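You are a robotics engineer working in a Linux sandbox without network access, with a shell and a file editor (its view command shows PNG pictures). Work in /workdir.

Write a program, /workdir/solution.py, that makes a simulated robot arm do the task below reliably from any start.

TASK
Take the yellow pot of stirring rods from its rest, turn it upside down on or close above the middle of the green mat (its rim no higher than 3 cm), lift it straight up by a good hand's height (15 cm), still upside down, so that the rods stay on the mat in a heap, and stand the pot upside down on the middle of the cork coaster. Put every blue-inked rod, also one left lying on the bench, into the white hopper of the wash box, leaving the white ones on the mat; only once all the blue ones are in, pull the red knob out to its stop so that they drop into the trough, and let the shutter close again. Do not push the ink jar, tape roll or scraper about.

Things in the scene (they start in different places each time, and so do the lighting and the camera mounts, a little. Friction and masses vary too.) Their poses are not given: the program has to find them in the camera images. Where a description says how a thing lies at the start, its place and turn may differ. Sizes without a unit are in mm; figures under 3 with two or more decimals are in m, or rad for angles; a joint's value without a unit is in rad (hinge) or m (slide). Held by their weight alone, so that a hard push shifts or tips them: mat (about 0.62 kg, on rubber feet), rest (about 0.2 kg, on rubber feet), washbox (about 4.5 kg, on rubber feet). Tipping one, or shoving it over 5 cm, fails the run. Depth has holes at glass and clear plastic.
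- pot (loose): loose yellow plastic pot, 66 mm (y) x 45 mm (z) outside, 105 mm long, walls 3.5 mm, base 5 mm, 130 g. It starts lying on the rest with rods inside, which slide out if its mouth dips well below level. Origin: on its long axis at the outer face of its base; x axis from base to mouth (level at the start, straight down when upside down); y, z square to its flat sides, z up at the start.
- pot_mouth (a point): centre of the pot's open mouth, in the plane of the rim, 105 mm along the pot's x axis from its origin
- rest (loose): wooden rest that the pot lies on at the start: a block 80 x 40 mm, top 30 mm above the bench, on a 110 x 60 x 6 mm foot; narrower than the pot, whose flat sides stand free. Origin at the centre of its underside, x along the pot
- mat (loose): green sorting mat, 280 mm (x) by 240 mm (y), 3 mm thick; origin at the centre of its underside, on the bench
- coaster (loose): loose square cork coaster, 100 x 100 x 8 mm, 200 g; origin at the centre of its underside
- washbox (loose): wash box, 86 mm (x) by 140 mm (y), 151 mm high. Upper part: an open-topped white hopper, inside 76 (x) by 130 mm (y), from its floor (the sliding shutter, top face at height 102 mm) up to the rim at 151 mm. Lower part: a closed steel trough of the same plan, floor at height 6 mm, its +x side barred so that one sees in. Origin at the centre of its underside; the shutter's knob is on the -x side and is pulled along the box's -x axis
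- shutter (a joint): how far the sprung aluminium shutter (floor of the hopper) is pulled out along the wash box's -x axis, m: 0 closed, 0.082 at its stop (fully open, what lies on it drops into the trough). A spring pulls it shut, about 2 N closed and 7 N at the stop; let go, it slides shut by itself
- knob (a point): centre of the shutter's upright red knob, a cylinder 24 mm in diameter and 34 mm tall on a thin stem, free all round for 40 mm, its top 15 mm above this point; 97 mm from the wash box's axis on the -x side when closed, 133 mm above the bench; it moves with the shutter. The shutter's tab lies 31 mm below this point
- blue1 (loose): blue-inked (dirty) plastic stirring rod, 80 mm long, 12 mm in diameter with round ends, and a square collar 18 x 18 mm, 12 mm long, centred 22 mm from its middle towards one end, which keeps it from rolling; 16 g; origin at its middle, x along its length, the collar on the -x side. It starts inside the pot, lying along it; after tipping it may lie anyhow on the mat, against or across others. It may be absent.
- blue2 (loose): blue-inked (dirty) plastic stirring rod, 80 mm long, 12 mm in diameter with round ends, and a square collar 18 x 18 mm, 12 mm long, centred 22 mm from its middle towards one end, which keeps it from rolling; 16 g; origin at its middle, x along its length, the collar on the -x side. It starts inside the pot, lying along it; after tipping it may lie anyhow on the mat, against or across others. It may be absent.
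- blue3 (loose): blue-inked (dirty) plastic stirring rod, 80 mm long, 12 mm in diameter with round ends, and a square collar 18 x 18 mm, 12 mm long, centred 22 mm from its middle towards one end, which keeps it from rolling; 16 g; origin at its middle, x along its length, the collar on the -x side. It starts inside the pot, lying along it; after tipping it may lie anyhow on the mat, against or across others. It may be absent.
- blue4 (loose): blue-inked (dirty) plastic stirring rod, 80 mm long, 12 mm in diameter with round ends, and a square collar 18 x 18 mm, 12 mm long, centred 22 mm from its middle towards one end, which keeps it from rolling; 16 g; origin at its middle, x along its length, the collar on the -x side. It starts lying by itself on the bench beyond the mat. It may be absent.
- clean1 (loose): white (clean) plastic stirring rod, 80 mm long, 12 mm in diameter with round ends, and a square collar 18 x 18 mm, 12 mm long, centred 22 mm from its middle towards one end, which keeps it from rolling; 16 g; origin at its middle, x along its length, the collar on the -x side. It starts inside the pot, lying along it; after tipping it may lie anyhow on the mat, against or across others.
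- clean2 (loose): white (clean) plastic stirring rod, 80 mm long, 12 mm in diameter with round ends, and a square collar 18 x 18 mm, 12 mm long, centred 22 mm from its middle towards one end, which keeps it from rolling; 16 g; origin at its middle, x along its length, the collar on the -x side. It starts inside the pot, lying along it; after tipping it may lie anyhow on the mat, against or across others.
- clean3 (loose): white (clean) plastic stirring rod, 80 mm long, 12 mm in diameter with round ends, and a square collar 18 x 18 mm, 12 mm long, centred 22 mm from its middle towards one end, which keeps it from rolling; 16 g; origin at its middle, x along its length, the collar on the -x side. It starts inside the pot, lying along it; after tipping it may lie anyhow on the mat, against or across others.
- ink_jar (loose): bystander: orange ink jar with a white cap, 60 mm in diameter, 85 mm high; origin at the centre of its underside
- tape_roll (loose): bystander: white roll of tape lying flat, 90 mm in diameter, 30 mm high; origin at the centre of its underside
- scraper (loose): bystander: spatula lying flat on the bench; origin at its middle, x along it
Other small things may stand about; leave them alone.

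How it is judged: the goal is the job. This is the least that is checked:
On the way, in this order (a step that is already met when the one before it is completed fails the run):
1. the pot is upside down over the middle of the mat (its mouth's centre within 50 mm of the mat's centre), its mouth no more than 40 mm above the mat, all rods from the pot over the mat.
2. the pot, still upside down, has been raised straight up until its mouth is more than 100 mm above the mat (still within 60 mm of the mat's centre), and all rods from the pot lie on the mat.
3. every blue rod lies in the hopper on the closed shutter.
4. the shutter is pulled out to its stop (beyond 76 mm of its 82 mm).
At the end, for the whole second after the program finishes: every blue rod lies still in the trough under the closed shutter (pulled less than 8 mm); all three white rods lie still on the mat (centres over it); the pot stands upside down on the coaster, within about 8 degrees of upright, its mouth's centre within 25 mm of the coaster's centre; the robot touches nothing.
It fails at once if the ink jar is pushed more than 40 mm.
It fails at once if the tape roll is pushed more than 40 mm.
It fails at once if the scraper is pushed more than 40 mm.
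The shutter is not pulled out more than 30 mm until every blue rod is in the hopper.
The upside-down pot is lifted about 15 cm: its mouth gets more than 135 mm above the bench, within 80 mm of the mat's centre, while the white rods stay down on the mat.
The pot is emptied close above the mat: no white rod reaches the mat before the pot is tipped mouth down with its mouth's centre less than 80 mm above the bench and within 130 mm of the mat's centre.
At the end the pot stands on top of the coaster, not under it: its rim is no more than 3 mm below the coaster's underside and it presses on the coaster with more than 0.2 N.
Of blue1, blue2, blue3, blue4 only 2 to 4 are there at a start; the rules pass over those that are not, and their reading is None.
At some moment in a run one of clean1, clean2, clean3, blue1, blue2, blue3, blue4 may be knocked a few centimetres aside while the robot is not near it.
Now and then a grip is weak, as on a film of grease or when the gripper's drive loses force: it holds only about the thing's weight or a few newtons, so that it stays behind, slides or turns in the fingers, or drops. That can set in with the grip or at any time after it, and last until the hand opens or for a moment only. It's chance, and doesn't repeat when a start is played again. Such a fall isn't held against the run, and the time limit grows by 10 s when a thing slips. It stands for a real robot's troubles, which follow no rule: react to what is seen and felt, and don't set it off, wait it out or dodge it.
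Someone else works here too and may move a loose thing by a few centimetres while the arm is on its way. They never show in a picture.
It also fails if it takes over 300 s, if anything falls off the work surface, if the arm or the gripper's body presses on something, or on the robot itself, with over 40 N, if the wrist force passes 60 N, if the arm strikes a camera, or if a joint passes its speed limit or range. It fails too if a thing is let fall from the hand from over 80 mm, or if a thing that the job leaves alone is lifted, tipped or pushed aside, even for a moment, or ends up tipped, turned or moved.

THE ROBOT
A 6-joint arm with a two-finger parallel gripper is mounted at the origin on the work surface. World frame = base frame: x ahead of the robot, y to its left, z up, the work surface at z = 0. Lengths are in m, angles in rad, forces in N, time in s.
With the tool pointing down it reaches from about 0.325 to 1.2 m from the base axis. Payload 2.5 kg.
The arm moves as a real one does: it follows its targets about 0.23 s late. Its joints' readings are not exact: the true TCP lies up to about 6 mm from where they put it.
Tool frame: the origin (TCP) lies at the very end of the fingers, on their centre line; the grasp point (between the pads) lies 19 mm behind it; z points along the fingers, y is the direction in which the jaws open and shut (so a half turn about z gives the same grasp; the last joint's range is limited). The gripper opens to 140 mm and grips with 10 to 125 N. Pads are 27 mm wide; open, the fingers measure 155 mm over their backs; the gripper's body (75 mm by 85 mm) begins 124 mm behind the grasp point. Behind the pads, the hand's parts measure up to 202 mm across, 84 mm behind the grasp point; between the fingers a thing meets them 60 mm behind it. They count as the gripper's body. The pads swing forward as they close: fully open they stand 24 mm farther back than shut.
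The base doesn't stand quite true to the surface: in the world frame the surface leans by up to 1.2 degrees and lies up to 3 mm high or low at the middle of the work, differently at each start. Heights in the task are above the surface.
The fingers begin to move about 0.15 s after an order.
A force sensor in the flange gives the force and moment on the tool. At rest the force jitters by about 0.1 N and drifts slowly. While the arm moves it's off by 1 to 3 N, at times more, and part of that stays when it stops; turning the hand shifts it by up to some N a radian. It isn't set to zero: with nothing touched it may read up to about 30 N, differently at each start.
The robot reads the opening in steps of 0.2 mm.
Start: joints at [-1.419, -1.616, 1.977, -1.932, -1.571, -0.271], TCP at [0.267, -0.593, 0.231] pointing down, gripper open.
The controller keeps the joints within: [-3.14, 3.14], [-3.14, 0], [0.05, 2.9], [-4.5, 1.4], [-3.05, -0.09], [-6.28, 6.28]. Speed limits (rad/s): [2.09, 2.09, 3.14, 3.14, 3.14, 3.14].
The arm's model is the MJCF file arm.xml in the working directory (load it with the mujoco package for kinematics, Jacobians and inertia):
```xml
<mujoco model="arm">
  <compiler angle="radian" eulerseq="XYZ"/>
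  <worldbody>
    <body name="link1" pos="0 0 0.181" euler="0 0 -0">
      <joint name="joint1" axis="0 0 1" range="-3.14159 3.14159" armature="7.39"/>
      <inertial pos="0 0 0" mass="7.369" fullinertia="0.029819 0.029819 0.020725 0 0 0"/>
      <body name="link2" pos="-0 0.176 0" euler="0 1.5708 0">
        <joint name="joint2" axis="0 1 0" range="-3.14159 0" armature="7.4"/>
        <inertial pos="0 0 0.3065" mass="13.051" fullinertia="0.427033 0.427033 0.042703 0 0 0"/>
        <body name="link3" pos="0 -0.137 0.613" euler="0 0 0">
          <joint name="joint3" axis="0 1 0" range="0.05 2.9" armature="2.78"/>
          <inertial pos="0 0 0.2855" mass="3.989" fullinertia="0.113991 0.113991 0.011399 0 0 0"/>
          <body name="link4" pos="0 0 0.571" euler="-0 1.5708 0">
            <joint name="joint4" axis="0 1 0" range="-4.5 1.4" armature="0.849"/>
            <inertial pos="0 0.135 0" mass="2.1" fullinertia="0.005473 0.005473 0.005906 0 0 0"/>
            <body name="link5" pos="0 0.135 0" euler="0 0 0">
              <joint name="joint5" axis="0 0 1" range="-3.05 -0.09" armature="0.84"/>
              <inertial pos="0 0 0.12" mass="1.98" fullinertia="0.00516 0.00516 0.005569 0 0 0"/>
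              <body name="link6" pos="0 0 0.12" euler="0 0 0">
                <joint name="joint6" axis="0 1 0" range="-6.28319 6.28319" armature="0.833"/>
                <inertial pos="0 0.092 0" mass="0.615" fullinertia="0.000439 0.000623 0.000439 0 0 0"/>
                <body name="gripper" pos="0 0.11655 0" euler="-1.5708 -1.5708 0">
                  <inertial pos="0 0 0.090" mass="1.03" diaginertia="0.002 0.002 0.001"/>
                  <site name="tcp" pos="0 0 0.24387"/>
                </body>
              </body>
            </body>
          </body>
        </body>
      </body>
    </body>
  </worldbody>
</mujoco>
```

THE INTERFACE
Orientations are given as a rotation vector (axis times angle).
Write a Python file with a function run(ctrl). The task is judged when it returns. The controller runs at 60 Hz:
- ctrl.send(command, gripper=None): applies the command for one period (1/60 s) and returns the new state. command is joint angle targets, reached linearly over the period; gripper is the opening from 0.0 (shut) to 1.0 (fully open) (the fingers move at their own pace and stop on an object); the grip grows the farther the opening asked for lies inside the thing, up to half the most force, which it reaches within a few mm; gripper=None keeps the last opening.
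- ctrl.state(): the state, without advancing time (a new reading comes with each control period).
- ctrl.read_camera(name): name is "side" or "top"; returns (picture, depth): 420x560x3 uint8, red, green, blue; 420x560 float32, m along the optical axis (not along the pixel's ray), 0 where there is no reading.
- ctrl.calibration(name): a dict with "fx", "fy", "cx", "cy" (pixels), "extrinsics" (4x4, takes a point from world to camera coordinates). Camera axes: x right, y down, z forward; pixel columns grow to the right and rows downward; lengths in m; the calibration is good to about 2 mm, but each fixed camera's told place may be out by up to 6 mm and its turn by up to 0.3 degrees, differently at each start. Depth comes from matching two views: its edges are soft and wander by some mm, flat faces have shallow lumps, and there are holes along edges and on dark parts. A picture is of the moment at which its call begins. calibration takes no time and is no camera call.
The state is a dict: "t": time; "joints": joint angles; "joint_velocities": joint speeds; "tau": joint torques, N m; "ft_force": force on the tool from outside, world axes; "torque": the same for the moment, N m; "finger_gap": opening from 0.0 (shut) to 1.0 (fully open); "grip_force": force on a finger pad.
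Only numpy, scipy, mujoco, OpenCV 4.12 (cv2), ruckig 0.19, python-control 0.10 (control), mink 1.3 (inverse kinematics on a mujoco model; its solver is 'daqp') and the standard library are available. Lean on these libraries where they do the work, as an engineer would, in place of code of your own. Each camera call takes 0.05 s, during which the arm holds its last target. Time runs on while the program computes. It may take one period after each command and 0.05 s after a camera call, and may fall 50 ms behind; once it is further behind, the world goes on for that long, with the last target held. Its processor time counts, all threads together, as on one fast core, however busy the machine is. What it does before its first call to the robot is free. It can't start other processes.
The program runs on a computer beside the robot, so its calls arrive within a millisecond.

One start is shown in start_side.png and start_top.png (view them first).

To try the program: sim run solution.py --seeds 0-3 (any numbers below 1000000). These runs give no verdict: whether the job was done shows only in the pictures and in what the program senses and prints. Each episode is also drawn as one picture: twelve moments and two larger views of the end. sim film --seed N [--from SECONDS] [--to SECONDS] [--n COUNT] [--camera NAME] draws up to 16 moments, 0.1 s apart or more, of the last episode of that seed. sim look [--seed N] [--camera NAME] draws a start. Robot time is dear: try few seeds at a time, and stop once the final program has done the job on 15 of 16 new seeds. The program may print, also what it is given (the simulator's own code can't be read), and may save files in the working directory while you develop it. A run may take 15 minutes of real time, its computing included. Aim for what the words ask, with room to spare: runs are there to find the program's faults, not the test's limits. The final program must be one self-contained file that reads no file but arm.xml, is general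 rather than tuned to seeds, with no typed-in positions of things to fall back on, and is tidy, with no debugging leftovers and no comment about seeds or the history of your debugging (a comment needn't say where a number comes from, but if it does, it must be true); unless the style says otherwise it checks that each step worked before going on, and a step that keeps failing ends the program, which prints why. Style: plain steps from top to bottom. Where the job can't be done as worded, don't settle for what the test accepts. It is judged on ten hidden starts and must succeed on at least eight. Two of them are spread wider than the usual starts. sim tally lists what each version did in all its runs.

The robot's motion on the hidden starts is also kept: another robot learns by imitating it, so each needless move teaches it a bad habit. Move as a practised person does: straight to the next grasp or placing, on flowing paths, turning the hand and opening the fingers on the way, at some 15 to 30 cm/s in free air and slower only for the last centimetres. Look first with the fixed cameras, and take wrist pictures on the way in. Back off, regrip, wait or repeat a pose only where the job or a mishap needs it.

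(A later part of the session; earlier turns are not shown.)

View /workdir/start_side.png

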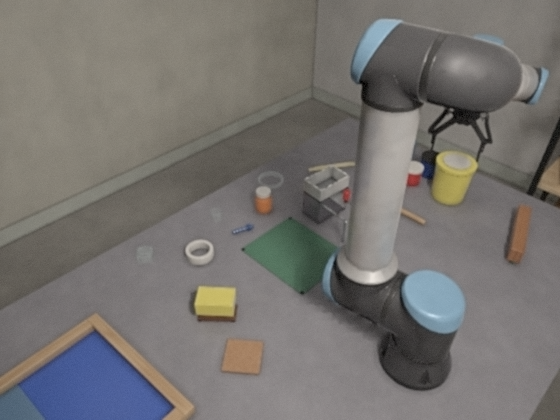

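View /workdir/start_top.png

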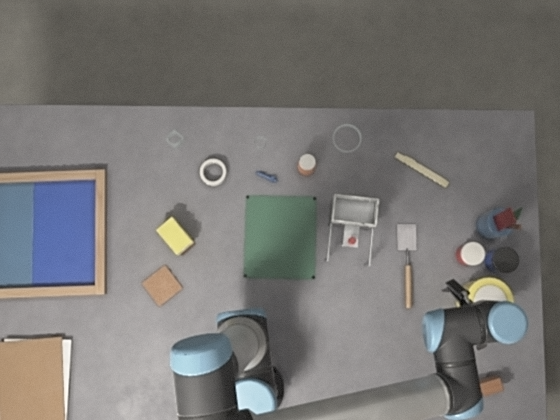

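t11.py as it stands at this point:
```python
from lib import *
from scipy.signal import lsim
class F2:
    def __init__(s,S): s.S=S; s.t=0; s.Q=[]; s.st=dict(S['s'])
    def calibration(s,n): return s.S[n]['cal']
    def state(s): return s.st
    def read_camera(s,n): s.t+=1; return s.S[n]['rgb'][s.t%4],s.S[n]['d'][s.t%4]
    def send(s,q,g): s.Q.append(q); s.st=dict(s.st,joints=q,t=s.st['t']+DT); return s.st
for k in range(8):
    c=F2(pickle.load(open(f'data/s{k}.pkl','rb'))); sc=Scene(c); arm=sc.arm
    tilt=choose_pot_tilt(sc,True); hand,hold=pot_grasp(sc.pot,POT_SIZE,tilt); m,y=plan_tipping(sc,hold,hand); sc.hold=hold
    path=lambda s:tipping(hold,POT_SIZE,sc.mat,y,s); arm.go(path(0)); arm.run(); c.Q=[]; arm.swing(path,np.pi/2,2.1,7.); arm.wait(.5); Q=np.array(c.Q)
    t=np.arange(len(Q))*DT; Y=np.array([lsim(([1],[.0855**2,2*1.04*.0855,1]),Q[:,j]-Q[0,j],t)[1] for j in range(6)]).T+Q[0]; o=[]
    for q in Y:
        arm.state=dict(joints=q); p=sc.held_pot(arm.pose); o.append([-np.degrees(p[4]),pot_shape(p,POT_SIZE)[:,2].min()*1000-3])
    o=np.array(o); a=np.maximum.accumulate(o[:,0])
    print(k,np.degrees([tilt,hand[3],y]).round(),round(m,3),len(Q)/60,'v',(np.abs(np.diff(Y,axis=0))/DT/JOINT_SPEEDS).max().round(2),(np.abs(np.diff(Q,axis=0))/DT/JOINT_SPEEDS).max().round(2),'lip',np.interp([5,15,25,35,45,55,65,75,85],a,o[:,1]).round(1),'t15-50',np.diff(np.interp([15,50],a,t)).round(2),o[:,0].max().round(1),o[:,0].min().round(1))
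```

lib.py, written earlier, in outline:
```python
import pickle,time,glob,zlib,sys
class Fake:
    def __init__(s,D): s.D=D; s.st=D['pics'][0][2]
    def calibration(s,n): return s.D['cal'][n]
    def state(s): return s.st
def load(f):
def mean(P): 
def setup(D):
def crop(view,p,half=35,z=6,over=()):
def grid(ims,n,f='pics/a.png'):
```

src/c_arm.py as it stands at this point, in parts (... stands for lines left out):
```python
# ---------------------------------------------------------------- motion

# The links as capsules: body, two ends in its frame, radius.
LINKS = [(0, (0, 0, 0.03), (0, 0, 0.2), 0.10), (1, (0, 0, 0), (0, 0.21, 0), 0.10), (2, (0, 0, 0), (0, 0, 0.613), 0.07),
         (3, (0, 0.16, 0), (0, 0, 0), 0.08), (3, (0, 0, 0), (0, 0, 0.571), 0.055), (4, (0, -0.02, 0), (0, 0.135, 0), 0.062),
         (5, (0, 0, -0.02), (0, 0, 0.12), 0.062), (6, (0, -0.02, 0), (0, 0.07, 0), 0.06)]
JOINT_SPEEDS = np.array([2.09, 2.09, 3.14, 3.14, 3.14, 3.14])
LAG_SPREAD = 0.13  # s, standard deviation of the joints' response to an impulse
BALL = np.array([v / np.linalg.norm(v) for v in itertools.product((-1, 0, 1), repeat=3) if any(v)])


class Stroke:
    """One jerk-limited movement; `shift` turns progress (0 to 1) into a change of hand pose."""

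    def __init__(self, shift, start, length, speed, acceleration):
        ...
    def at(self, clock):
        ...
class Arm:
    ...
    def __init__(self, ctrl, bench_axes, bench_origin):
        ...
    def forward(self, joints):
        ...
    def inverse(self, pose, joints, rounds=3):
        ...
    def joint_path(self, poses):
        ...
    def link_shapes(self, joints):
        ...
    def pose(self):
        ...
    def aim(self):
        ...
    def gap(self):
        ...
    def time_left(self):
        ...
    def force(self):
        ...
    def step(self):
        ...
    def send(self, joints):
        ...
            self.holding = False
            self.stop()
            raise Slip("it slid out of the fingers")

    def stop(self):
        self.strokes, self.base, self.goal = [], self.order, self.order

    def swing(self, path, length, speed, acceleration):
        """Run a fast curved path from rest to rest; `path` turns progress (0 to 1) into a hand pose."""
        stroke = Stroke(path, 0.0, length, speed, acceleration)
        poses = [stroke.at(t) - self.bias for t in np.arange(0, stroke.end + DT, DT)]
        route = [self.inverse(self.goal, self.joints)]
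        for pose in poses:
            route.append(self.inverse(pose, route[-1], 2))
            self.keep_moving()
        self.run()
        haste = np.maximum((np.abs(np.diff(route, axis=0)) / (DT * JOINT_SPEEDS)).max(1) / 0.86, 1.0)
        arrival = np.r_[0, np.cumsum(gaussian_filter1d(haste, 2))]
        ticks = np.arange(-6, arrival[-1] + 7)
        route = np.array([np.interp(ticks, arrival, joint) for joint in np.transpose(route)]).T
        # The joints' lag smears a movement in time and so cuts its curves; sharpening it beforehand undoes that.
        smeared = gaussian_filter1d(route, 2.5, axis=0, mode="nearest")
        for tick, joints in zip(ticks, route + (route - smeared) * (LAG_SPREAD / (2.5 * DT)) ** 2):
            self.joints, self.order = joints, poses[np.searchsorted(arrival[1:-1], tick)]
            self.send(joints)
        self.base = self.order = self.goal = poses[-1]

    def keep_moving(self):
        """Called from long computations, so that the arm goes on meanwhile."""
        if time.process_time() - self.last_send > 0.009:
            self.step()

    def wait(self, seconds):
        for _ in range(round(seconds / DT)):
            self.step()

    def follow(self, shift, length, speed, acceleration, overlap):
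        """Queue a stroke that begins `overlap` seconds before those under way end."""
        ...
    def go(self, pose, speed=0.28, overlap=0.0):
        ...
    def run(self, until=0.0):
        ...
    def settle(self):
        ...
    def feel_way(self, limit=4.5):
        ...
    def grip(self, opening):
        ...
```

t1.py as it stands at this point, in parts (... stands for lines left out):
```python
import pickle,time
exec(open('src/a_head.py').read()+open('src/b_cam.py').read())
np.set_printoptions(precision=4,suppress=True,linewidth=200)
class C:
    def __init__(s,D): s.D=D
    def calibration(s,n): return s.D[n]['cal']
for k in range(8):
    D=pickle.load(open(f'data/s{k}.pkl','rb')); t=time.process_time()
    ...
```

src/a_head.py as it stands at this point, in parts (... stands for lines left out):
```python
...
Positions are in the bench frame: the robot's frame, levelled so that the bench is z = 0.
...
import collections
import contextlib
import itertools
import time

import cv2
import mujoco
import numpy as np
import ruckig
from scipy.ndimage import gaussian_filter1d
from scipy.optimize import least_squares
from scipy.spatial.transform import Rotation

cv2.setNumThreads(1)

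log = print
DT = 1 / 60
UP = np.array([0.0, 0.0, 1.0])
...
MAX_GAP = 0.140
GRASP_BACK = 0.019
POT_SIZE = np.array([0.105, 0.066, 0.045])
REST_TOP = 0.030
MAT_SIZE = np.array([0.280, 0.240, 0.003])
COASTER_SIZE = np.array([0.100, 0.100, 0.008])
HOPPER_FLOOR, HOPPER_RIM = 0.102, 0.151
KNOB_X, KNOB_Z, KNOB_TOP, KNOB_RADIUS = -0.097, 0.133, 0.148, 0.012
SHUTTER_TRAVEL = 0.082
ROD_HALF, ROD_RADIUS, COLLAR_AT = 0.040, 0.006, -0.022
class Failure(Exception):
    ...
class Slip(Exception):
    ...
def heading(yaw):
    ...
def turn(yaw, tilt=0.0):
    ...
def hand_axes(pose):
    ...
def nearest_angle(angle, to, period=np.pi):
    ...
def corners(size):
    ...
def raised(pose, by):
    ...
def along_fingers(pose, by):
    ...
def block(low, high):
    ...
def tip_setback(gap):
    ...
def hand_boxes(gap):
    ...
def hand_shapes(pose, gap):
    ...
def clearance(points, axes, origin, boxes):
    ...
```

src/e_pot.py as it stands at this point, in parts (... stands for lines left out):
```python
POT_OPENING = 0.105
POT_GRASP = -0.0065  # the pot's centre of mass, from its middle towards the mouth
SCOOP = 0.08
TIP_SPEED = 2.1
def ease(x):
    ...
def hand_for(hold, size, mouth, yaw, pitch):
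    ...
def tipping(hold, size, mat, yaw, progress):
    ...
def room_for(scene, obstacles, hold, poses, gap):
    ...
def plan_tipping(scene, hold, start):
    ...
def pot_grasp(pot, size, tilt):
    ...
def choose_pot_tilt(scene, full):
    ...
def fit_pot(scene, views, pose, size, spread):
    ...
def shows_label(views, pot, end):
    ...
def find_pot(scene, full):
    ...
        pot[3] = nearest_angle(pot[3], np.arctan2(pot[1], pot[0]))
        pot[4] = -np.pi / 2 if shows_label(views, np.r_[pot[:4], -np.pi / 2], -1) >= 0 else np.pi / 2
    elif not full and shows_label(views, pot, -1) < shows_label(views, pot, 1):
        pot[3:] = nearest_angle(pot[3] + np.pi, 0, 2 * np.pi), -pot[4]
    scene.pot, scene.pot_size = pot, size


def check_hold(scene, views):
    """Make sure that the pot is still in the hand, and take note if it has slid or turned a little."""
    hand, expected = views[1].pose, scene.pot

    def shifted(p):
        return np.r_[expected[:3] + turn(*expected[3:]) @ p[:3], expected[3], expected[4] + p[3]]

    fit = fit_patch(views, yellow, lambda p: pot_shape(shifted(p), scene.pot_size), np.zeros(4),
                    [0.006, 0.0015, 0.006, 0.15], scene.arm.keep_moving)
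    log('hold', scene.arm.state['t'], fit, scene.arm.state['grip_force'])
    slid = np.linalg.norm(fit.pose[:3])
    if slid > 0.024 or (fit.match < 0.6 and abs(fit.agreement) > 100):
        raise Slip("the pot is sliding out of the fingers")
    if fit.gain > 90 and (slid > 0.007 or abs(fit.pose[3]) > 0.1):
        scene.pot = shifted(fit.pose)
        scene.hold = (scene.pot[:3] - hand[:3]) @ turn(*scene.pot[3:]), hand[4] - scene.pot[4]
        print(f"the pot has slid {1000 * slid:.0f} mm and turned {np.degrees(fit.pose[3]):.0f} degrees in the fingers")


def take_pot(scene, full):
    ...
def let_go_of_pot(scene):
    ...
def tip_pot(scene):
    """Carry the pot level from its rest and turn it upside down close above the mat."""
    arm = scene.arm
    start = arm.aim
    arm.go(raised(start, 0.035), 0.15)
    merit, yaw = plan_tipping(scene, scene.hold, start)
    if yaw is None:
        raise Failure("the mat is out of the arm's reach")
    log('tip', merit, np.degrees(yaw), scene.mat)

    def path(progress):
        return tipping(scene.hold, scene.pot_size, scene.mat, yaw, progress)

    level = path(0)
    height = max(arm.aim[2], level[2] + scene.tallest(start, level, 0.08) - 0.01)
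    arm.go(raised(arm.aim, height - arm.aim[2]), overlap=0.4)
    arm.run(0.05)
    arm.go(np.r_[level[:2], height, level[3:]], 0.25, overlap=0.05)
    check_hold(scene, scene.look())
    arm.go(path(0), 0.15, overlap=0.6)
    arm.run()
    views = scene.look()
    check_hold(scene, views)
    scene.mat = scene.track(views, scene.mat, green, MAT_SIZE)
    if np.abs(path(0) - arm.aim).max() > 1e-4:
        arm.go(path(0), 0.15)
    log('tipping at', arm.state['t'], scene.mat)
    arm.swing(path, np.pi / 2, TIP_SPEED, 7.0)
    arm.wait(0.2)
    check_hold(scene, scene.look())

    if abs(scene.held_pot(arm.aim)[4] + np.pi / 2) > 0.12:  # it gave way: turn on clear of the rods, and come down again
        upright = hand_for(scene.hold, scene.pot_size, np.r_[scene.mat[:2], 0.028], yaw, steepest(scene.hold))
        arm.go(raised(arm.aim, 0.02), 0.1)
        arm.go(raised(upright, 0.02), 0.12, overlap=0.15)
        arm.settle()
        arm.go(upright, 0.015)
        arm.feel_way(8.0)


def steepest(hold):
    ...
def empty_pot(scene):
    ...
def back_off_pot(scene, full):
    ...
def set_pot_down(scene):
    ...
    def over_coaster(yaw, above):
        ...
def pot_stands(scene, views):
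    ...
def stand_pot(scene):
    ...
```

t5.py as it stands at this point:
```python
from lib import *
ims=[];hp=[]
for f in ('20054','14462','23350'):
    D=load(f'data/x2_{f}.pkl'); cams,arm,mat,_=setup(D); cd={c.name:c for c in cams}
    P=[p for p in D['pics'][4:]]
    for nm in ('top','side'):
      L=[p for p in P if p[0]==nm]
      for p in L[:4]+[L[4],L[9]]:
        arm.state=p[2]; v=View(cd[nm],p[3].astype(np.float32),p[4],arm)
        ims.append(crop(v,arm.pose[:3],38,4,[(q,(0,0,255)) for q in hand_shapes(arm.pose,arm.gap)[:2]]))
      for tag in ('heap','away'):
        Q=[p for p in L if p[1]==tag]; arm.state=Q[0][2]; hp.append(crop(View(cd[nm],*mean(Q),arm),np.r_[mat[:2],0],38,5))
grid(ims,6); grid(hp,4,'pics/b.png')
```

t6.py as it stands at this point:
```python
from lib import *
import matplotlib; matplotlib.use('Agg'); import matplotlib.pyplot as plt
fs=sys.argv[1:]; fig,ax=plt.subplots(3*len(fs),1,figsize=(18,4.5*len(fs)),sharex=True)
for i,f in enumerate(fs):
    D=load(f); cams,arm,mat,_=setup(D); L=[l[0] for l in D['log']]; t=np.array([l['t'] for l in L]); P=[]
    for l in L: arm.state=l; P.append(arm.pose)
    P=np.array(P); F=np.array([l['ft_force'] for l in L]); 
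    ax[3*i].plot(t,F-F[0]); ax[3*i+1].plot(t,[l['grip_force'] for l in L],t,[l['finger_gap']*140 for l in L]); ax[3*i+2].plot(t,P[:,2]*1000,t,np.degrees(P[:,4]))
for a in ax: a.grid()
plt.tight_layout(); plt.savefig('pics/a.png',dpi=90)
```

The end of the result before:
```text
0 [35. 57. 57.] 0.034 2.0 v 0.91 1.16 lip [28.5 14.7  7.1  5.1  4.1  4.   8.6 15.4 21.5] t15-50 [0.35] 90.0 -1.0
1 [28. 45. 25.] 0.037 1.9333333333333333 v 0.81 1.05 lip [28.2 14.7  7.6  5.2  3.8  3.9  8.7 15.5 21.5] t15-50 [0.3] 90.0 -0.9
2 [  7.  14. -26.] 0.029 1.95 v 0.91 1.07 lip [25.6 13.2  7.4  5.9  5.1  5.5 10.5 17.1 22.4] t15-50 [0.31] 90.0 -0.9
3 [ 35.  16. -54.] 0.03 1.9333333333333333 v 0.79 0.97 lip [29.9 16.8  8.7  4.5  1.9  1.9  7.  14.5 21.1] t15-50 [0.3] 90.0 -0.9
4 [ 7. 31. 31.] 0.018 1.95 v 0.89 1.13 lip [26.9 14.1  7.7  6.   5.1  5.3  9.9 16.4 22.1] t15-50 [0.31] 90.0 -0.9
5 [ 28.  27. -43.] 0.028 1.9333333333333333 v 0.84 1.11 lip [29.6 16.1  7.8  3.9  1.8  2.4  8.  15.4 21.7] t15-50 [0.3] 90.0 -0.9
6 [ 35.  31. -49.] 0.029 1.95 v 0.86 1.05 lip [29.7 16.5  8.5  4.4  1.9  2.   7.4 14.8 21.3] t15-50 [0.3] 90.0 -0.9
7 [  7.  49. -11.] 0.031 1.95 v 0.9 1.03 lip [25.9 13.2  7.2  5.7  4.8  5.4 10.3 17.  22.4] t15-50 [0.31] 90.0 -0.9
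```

```bash
cd /workdir; python - <<'E'
s=open('src/c_arm.py').read()
a=s.index("    def swing("); b=s.index("    def keep_moving")
s=s[:a]+'''    def swing(self, path, length, speed, acceleration):
        """Run a fast curved path from rest to rest; `path` turns progress (0 to 1) into a hand pose.

        The joints' lag would cut its curves, so the orders lead the path by what the lag takes away.
        """
        knots = np.linspace(0, 1, 19)
        route = [self.inverse(self.goal, self.joints)]
        for knot in knots:
            route.append(self.inverse(path(knot) - self.bias, route[-1]))
            self.keep_moving()
        route = CubicSpline(knots, route[1:])
        for speed in speed * 0.95 ** np.arange(20):
            stroke = Stroke(float, 0.0, length, speed, acceleration)
            ordered = np.array([stroke.at(t) for t in np.arange(0, stroke.end + 0.35, DT)])
            reached = lfilter(*bilinear([1], [LAG ** 2, 2.08 * LAG, 1], 1 / DT), ordered)
            rate = np.gradient(reached, DT)[:, None]
            if (np.abs(route(reached, 1) * rate) < 0.86 * JOINT_SPEEDS).all():
                break
        orders = route(reached) + route(reached, 1) * (ordered - reached)[:, None] + route(reached, 2) * (LAG * rate) ** 2
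        self.run()
        for progress, joints in zip(ordered, orders):
            self.joints, self.order = joints, path(progress) - self.bias
            self.send(joints)
        self.stop()

'''+s[b:]
s=s.replace("LAG_SPREAD = 0.13  # s, standard deviation of the joints' response to an impulse","LAG = 0.0855  # s, time constant of the joints' second-order lag")
open('src/c_arm.py','w').write(s)
s=open('src/a_head.py').read().replace("from scipy.ndimage import gaussian_filter1d\n","from scipy.interpolate import CubicSpline\n").replace("from scipy.spatial","from scipy.signal import bilinear, lfilter\nfrom scipy.spatial"); open('src/a_head.py','w').write(s)
s=open('src/e_pot.py').read().replace("    arm.wait(0.2)\n    check_hold","    check_hold"); open('src/e_pot.py','w').write(s)
E
python t11.py;  cat src/[a-g]_*.py src/rec.py src/x2.py > exp.py; time sim run exp.py --seeds 0-3
```

```text
0 [35. 57. 57.] 0.034 2.2 v 0.84 1.0 lip [25.8 16.5  7.2  5.5  5.5  5.5  6.9 15.  23.1] t15-50 [0.39] 90.0 -0.0
1 [28. 45. 25.] 0.037 2.05 v 0.72 0.91 lip [25.8 16.5  7.2  5.5  5.5  5.5  6.9 15.  23.1] t15-50 [0.32] 90.0 0.0
2 [  7.  14. -26.] 0.029 2.066666666666667 v 0.85 1.03 lip [25.9 16.5  7.2  5.5  5.5  5.5  7.  15.  23.1] t15-50 [0.33] 90.0 0.0
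3 [ 35.  16. -54.] 0.03 2.05 v 0.74 1.01 lip [25.8 16.5  7.2  5.5  5.4  5.5  7.  15.  23.1] t15-50 [0.32] 90.0 0.0
4 [ 7. 31. 31.] 0.018 2.05 v 0.85 1.05 lip [25.8 16.5  7.2  5.5  5.5  5.5  6.9 15.  23.1] t15-50 [0.32] 90.0 0.0
5 [ 28.  27. -43.] 0.028 2.05 v 0.8 1.16 lip [25.8 16.5  7.2  5.5  5.5  5.5  7.  15.  23.1] t15-50 [0.32] 90.0 0.0
6 [ 35.  31. -49.] 0.029 2.05 v 0.8 1.05 lip [25.8 16.5  7.2  5.5  5.4  5.5  7.  15.  23.1] t15-50 [0.32] 90.0 0.0
7 [  7.  49. -11.] 0.031 2.066666666666667 v 0.84 1.01 lip [25.9 16.5  7.2  5.5  5.5  5.5  7.  15.  23.1] t15-50 [0.33] 90.0 0.0
seed 0: ran (21.52 s, 0.17 s of it while the program computed)
  peaks (forces smoothed over 0.04 s; joint_speed as a share of its limit): {'wrist_N': 22.81, 'joint_speed': 0.82}
  printed:
    pot 35.0 [-0.0017 -0.0039 -0.0004 -0.0052 -0.0001] (0.952986614027396, 1648.9853985696134, 46.91380012330506) bias [-0.0069  0.0042 -0.0028  0.      0.    ] [0.0013 0.001  0.0019]
    tip 0.033588520462147706 57.350579637153594 [0.4959 0.1058 2.9941]
    hold 6.4833 Fit(pose=array([-0.0051, -0.0018,  0.0045, -0.1101]), match=0.951450315542745, agreement=1613.31774479343, gain=86.59614361074611) 37.45167374610901
    hold 8.25 Fit(pose=array([ 0.0021, -0.0017,  0.0043, -0.1223]), match=0.9553969128315719, agreement=1585.9061934774345, gain=55.02166610168179) 37.46481120586395
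    tipping at 8.2667 [0.4959 0.1058 2.9941]
    hold 10.15 Fit(pose=array([-0.0037, -0.0007,  0.0035,  0.0254]), match=0.9339365264384457, agreement=1167.4610859645752, gain=63.47003043000849) 38.225199580192566
    stand 0.009353293535097318 72.35057963715359
    hold 13.55 Fit(pose=array([-0.0094, -0.0013,  0.0018,  0.031 ]), match=0.9424721895163112, agreement=1568.6719767143054, gain=131.10870793230708) 37.413554191589355
    the pot has slid 10 mm and turned 2 degrees in the fingers
    stood True 0.007584044995690056
    stands Fit(pose=array([ 0.3483,  0.3716,  0.0681,  1.2685, -1.5804]), match=0.9304572394441274, agreement=1474.3435367288089, gain=45.19164326114348) [-0.0018 -0.0025] 1
    (array([ 0.5122, -0.2452, -0.0267]), 0.36529875) [ 0.5122 -0.2494 -0.0342]
    saved x4 7326
seed 1: ran (22.48 s, 0.17 s of it while the program computed)
  peaks (forces smoothed over 0.04 s; joint_speed as a share of its limit): {'wrist_N': 16.95, 'joint_speed': 0.71}
  printed:
    pot 28.0 [ 0.0015 -0.0021  0.0001 -0.0092  0.    ] (0.9558854407923392, 1564.5782830810213, 24.74882388377572) bias [-0.0076  0.0048 -0.0039  0.      0.    ] [0.0017 0.0013 0.0023]
    tip 0.03699338422930563 25.22173497977203 [ 0.5797 -0.0721  0.133 ]
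    hold 6.4167 Fit(pose=array([-0.0015,  0.0007,  0.0035, -0.0589]), match=0.9538991506138434, agreement=1516.5533746422034, gain=12.857376319368935) 35.323805809020996
    hold 8.55 Fit(pose=array([0.001 , 0.0052, 0.0056, 0.0244]), match=0.9433412788002679, agreement=1250.330180709175, gain=61.89075011790645) 35.34137785434723
    tipping at 8.5667 [ 0.5797 -0.0721  0.133 ]
    hold 10.2833 Fit(pose=array([-0.0024, -0.0005,  0.0043,  0.0587]), match=0.9162286647726482, agreement=583.6731194234857, gain=58.96121199567706) 35.08908033370972
    stand 0.03 25.22173497977203
    hold 14.3167 Fit(pose=array([-0.0093,  0.0021,  0.0018,  0.0272]), match=0.946041286944401, agreement=1130.9154938771699, gain=105.71382851047183) 35.11177361011505
    the pot has slid 10 mm and turned 2 degrees in the fingers
    stood True 0.007226430778356198
    stands Fit(pose=array([ 0.3691,  0.3625,  0.0683,  0.4392, -1.585 ]), match=0.9530077198899443, agreement=1078.7396934018211, gain=8.017507543225285) [0.0007 0.0006] 1
    (array([ 0.5175, -0.2818, -0.0667]), 0.38988134) [ 0.5478 -0.3258 -0.0767]
    saved x4 20054
seed 2: ran (34.92 s, 0.17 s of it while the program computed)
  peaks (forces smoothed over 0.04 s; joint_speed as a share of its limit): {'wrist_N': 16.37, 'joint_speed': 0.84}; upsets: ['mat was moved 19 mm at 7.1 s']
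  printed:
    pot 7.0 [-0.0005 -0.0028 -0.0001  0.0213  0.    ] (0.9236830916781538, 930.9918806367219, 21.527352150202976) bias [ 0.0054  0.0072 -0.      0.      0.    ] [0.0025 0.0021 0.0032]
    tip 0.03266486602351213 -26.249152533277822 [ 0.4551 -0.1069  3.0175]
    hold 6.1667 Fit(pose=array([-0.0011, -0.0014, -0.0007, -0.0089]), match=0.9229545012063312, agreement=877.0163541606939, gain=8.859307842064187) 34.16799008846283
    hold 7.8833 Fit(pose=array([-0.0011,  0.0045,  0.0153,  0.1547]), match=0.9517201102077891, agreement=972.9351344890209, gain=49.75882587101251) 34.170942306518555
    tipping at 7.9 [ 0.4716 -0.116   3.0202]
    hold 10.1 Fit(pose=array([-0.0016,  0.0014,  0.0129,  0.3094]), match=0.9241058523409966, agreement=462.9120688163424, gain=133.55725161888165) 36.42589867115021
    the pot has slid 13 mm and turned 18 degrees in the fingers
    stand -0.005610154693729173 63.75084746672217
    hold 17.0333 Fit(pose=array([-0.0048, -0.0012, -0.0072,  0.2215]), match=0.9472623843330145, agreement=1165.4513852490832, gain=60.82533639708869) 36.20861828327179
    stood True 0.017873257864365746
    stands Fit(pose=array([0.3481, 0.3173, 0.0441, 1.1218, 0.022 ]), match=0.9471107812429942, agreement=1271.0494193037407, gain=91.75733513139171) [-0.0041 -0.0012] 0
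    the pot does not stand on the coaster; taking it again
    pot 21.0 [ 0.0008  0.001  -0.      0.0086  0.    ] (0.9492613644237654, 1577.729338969536, 3.4279115306115475) bias [0.0023 0.0078 0.0015 0.     0.    ] [0.0018 0.0017 0.0031]
    stand 0.018829132284661432 4.122714492760123
    hold 27.0333 Fit(pose=array([-0.0027, -0.0004,  0.0029, -0.0716]), match=0.9466704020527047, agreement=1376.5008169980154, gain=90.87354684618202) 34.744945764541626
    stood True 0.006905309572357604
    stands Fit(pose=array([ 0.355 ,  0.3189,  0.0672,  0.037 , -1.6038]), match=0.9306489728071232, agreement=1155.4615587293183, gain=43.772735909705474) [0.0028 0.0005] 1
    (array([ 0.5076, -0.3406, -0.0492]), 0.34088504) [ 0.5051 -0.3418 -0.0742]
    saved x4 14462
seed 3: ran (21.82 s, 0.23 s of it while the program computed)
  peaks (forces smoothed over 0.04 s; joint_speed as a share of its limit): {'wrist_N': 17.17, 'joint_speed': 0.78}; upsets: ['mat was moved 25 mm at 2.2 s']
  printed:
    pot 35.0 [-0.0001 -0.0029  0.0001  0.0109  0.0001] (0.9417428567835455, 1566.7185312935808, 27.474920688332283) bias [-0.0042 -0.0019 -0.0005  0.      0.    ] [0.0015 0.0009 0.0019]
    tip 0.030226156188831756 -53.806220657957404 [0.4896 0.0008 0.0264]
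    hold 6.125 Fit(pose=array([-0.003 ,  0.    ,  0.0061, -0.0549]), match=0.944025811261825, agreement=1374.476347135996, gain=29.98695305505318) 36.86326324939728
    hold 7.525 Fit(pose=array([-0.0041,  0.0035,  0.0046,  0.207 ]), match=0.9365269489204363, agreement=782.2894555923256, gain=43.96907815253026) 36.88339948654175
    tipping at 7.5417 [0.4779 0.0218 0.0253]
    hold 9.7583 Fit(pose=array([-0.0032,  0.0032,  0.0021,  0.0471]), match=0.9429091840692303, agreement=1156.4884814251268, gain=63.27506140061139) 36.785234212875366
    stand -0.0017183260408027718 -8.806220657957404
    hold 13.425 Fit(pose=array([-0.0084, -0.0002,  0.0038,  0.0037]), match=0.9371825842611794, agreement=1382.0995567293123, gain=163.2406304518731) 36.808932423591614
    the pot has slid 9 mm and turned 0 degrees in the fingers
    stood True 0.006962419219514224
    stands Fit(pose=array([ 0.5067,  0.3971,  0.0655, -0.1393, -1.6062]), match=0.9267810575799842, agreement=1379.4143101427617, gain=24.08179701084842) [-0.0003 -0.001 ] 1
    (array([ 0.6049, -0.3612, -0.15  ]), 0.40092388) [ 0.6044 -0.3602 -0.1675]
    saved x4 23350
seed 0 drawn, picture: /workdir/pics/film_25_0.png
seed 1 drawn, picture: /workdir/pics/film_25_1.png
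seed 2 drawn, picture: /workdir/pics/film_25_2.png
seed 3 drawn, picture: /workdir/pics/film_25_3.png
4 run

real	1m13.519s
user	0m0.012s
sys	0m0.017s
```

```bash
cd /workdir; python t6.py data/x4_7326.pkl data/x4_20054.pkl data/x4_14462.pkl data/x4_23350.pkl; sed -i 's/^for a in ax: a.grid()/for a in ax: a.grid(); a.set_xlim(*eval(__import__("os").environ.get("XL","None,None")))/' t6.py; XL=7.5,12.5 python t6.py data/x4_7326.pkl data/x4_20054.pkl data/x4_14462.pkl data/x4_23350.pkl; cat > t5.py <<'E'
from lib import *
hp=[]
for f in sorted(glob.glob('data/x4_*')):
    D=load(f); cams,arm,mat,_=setup(D); cd={c.name:c for c in cams}
    for nm in ('top','side'):
      for tag in ('heap','away'):
        Q=[p for p in D['pics'] if p[1]==tag and p[0]==nm]; arm.state=Q[0][2]; hp.append(crop(View(cd[nm],*mean(Q),arm),np.r_[D['notes'][0][5][:2],0],42,5))
grid(hp,4,'pics/b.png')
E
python t5.py
```

View /workdir/pics/a.png

View /workdir/pics/b.png

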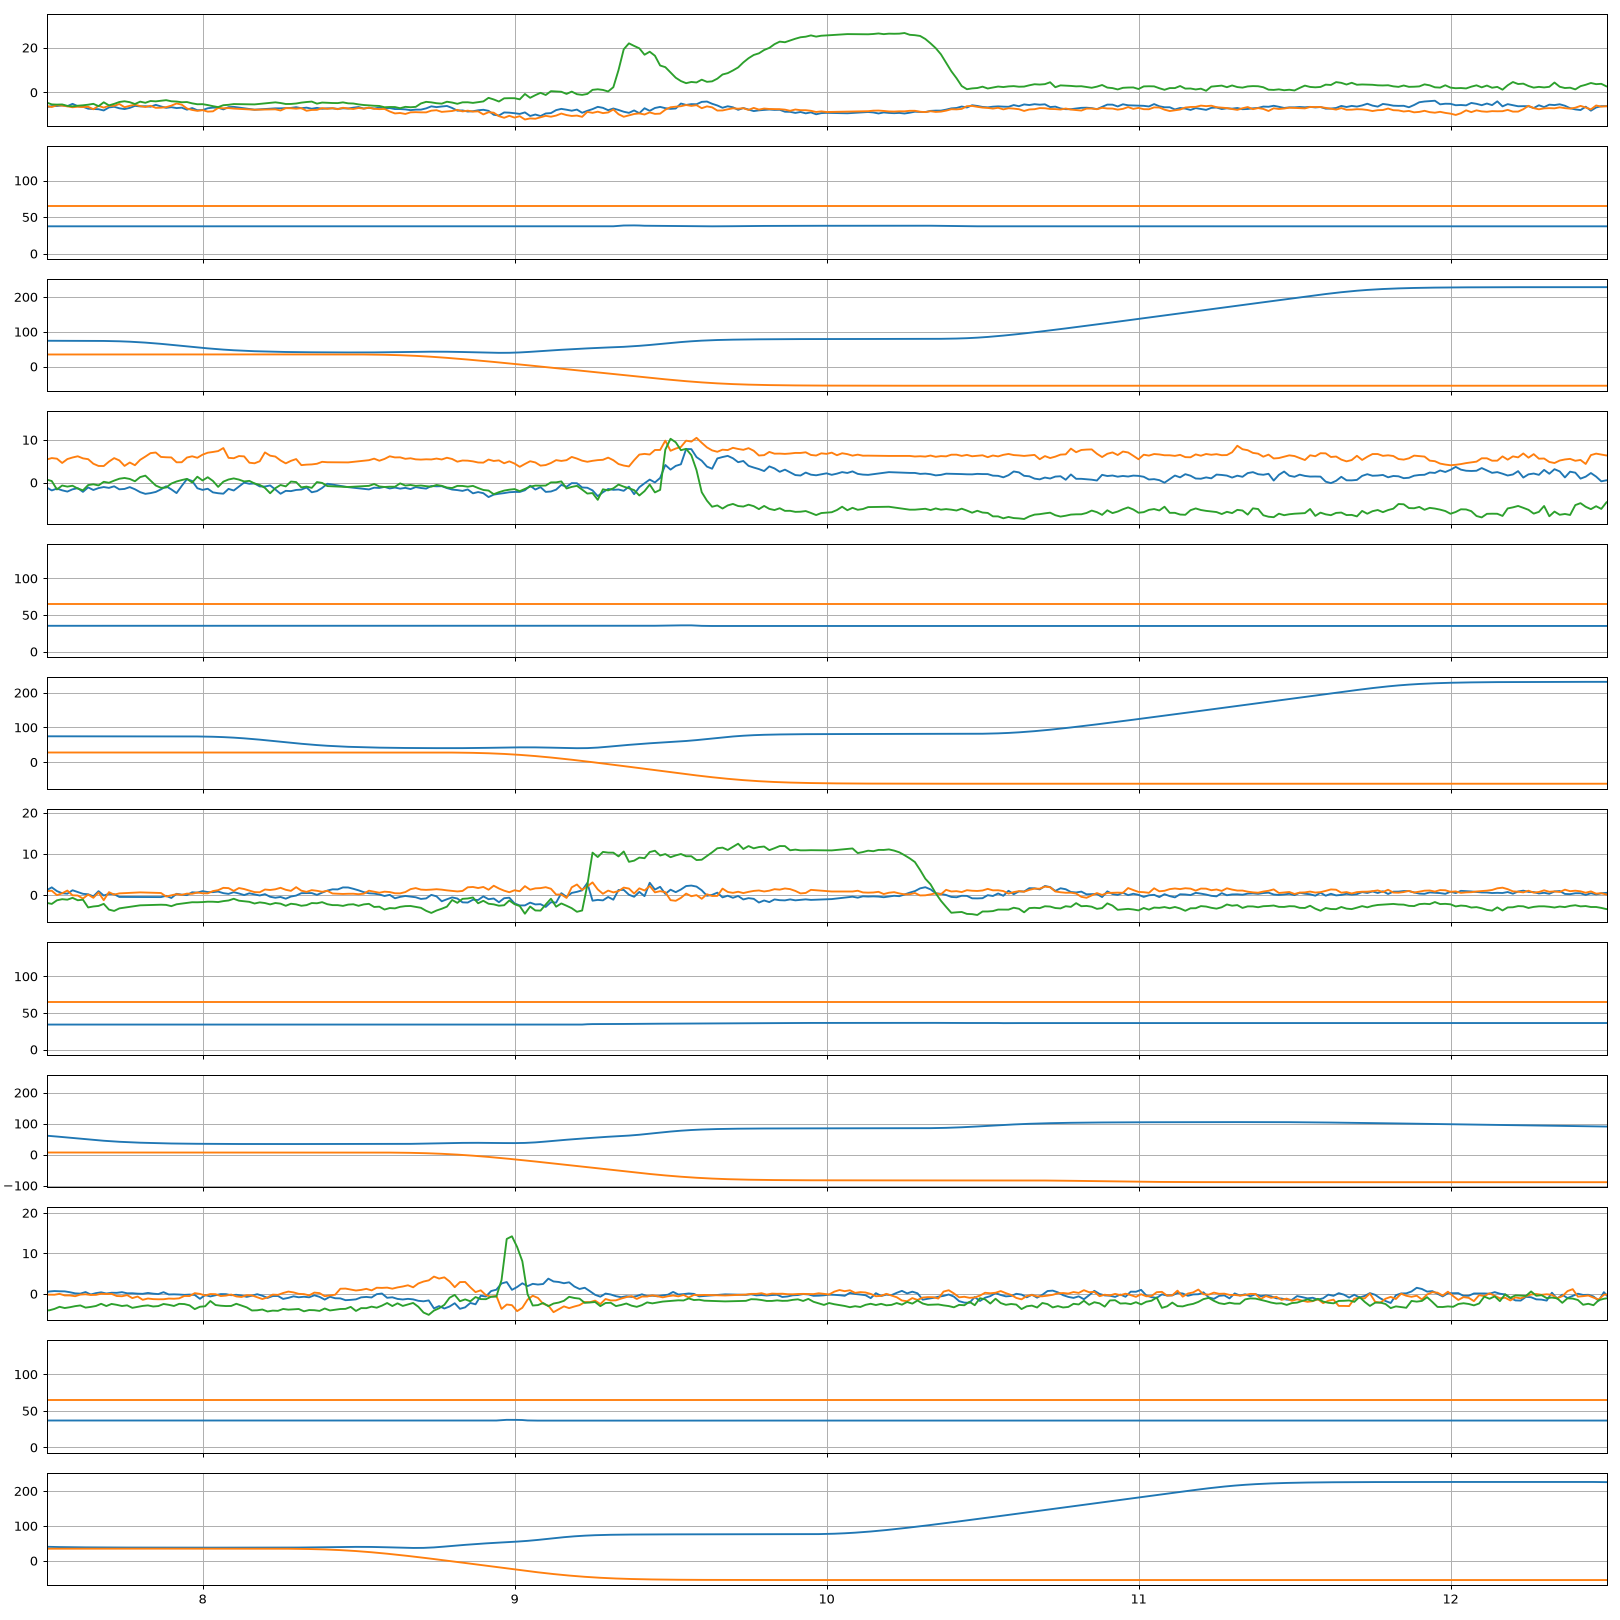

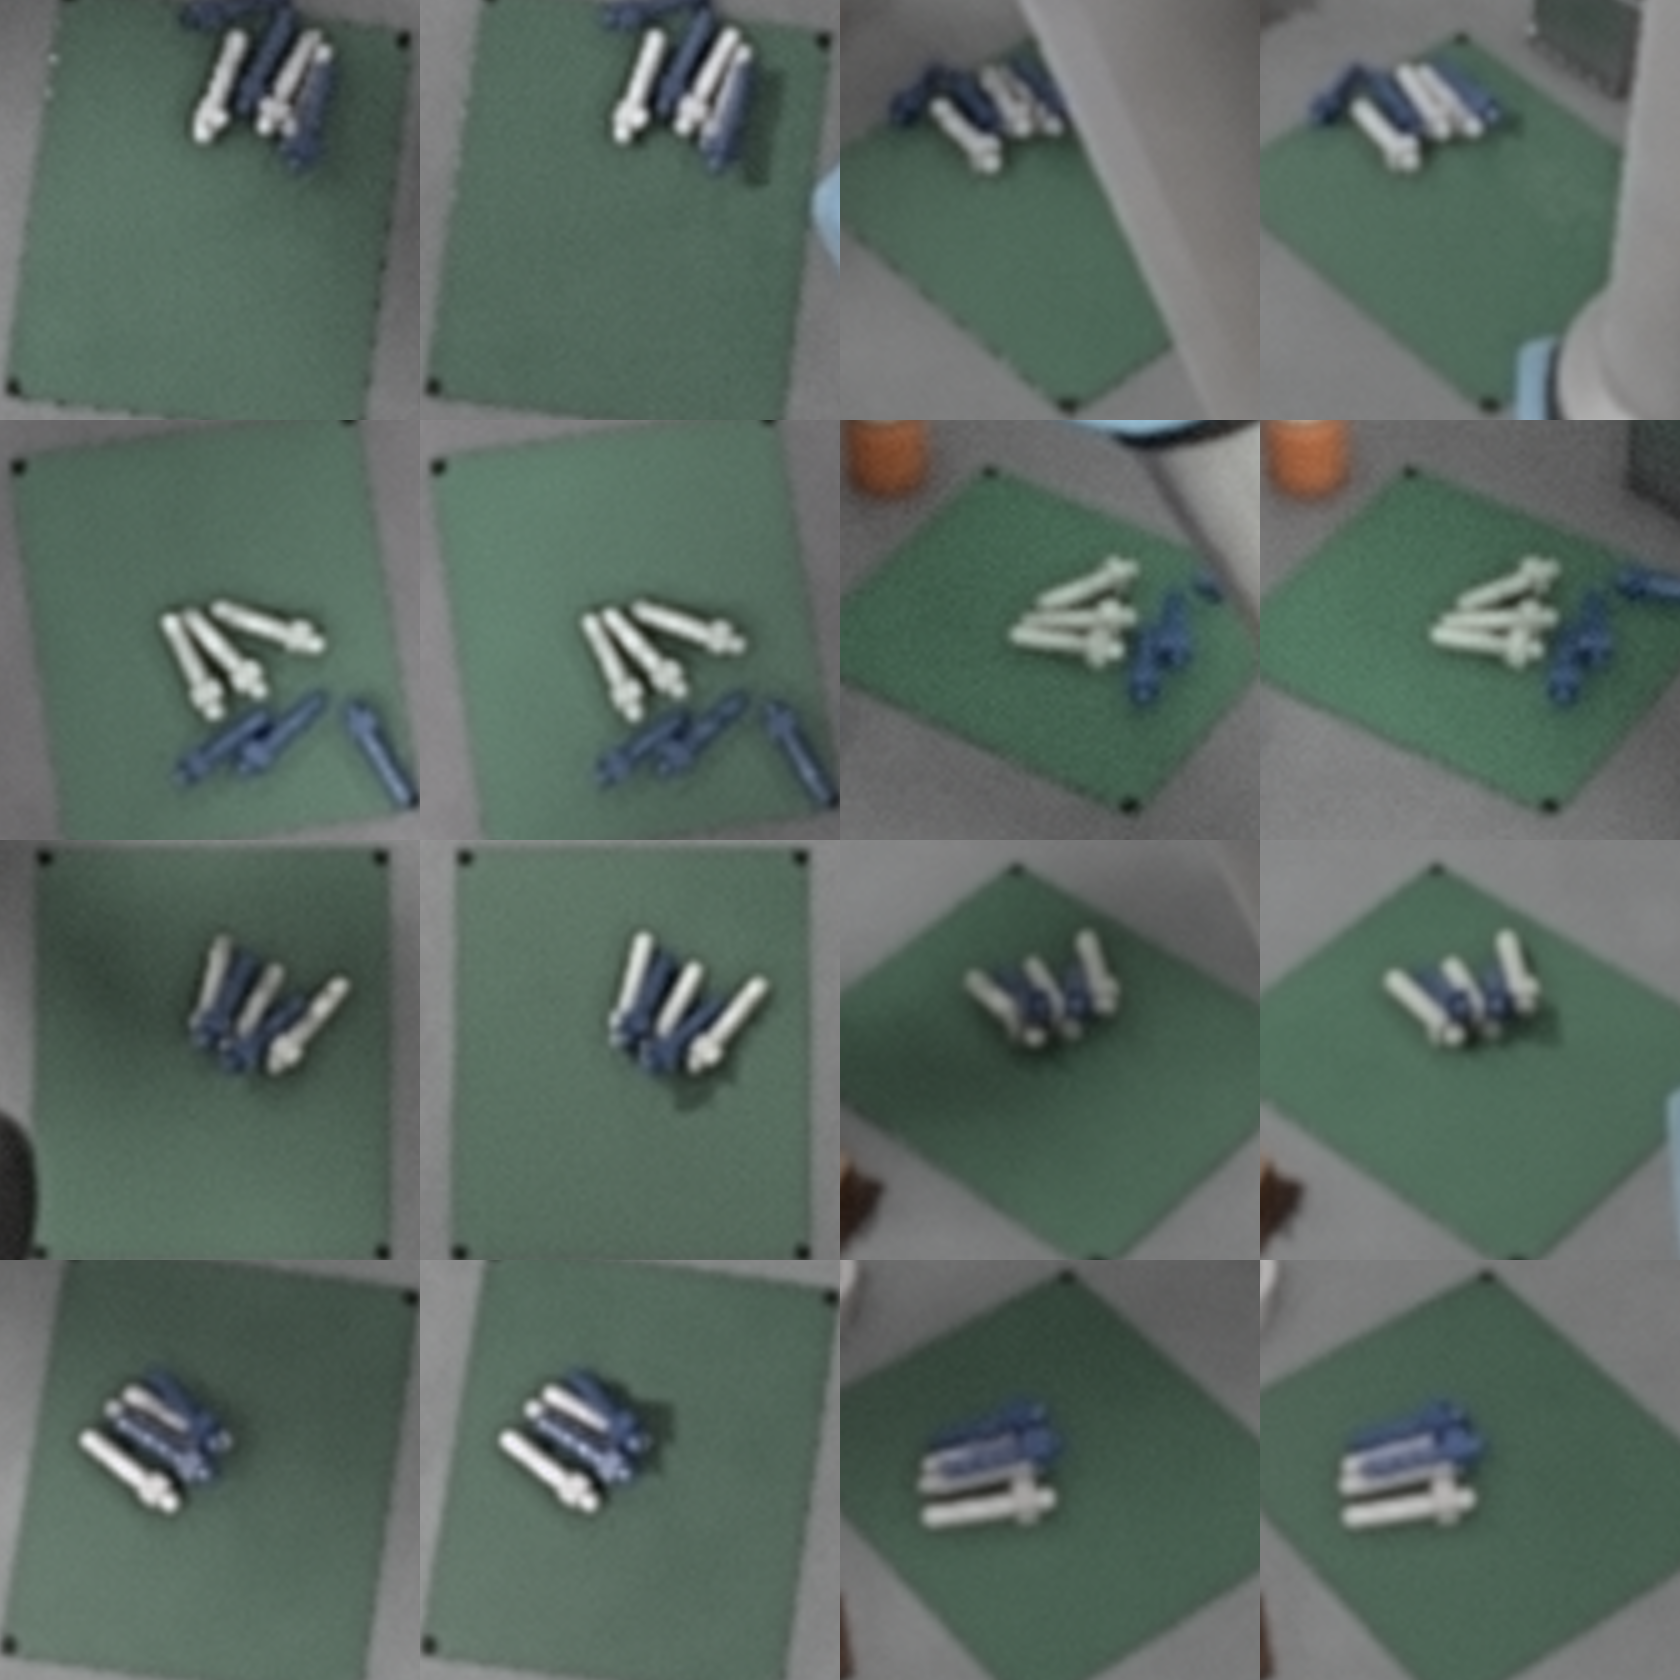

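```bash
cd /workdir; sim film --seed 3 --from 8.7 --to 9.2 --n 4 --camera top; sim film --seed 1 --from 9.2 --to 12.2 --n 16 --camera side; ls -t pics | head -3; python -c "
import cv2,glob,os
for f in sorted(glob.glob('pics/part*'),key=os.path.getmtime)[-2:]: print(f,cv2.imread(f).shape)"
```

```text
picture: /workdir/pics/part_3_3.png
picture: /workdir/pics/part_4_1.png
part_4_1.png
part_3_3.png
b.png
pics/part_3_3.png (900, 1200, 3)
pics/part_4_1.png (900, 1200, 3)
```

View /workdir/pics/part_3_3.png

```bash
cd /workdir; cat > zf.py <<'E'
import cv2,sys,numpy as np
f,n,x,y,h,z=sys.argv[1],*map(int,sys.argv[2:]); im=cv2.imread(f); W=1200//n; H=900//n
T=[cv2.resize(im[r*H+y-h:r*H+y+h,c*W+x-h:c*W+x+h],None,fx=z,fy=z,interpolation=cv2.INTER_CUBIC) for r in range(n) for c in range(n)]
cv2.imwrite('pics/a.png',np.vstack([np.hstack(T[i:i+n]) for i in range(0,n*n,n)]))
E
python zf.py pics/part_4_1.png 4 150 118 32 5
```

View /workdir/pics/a.png

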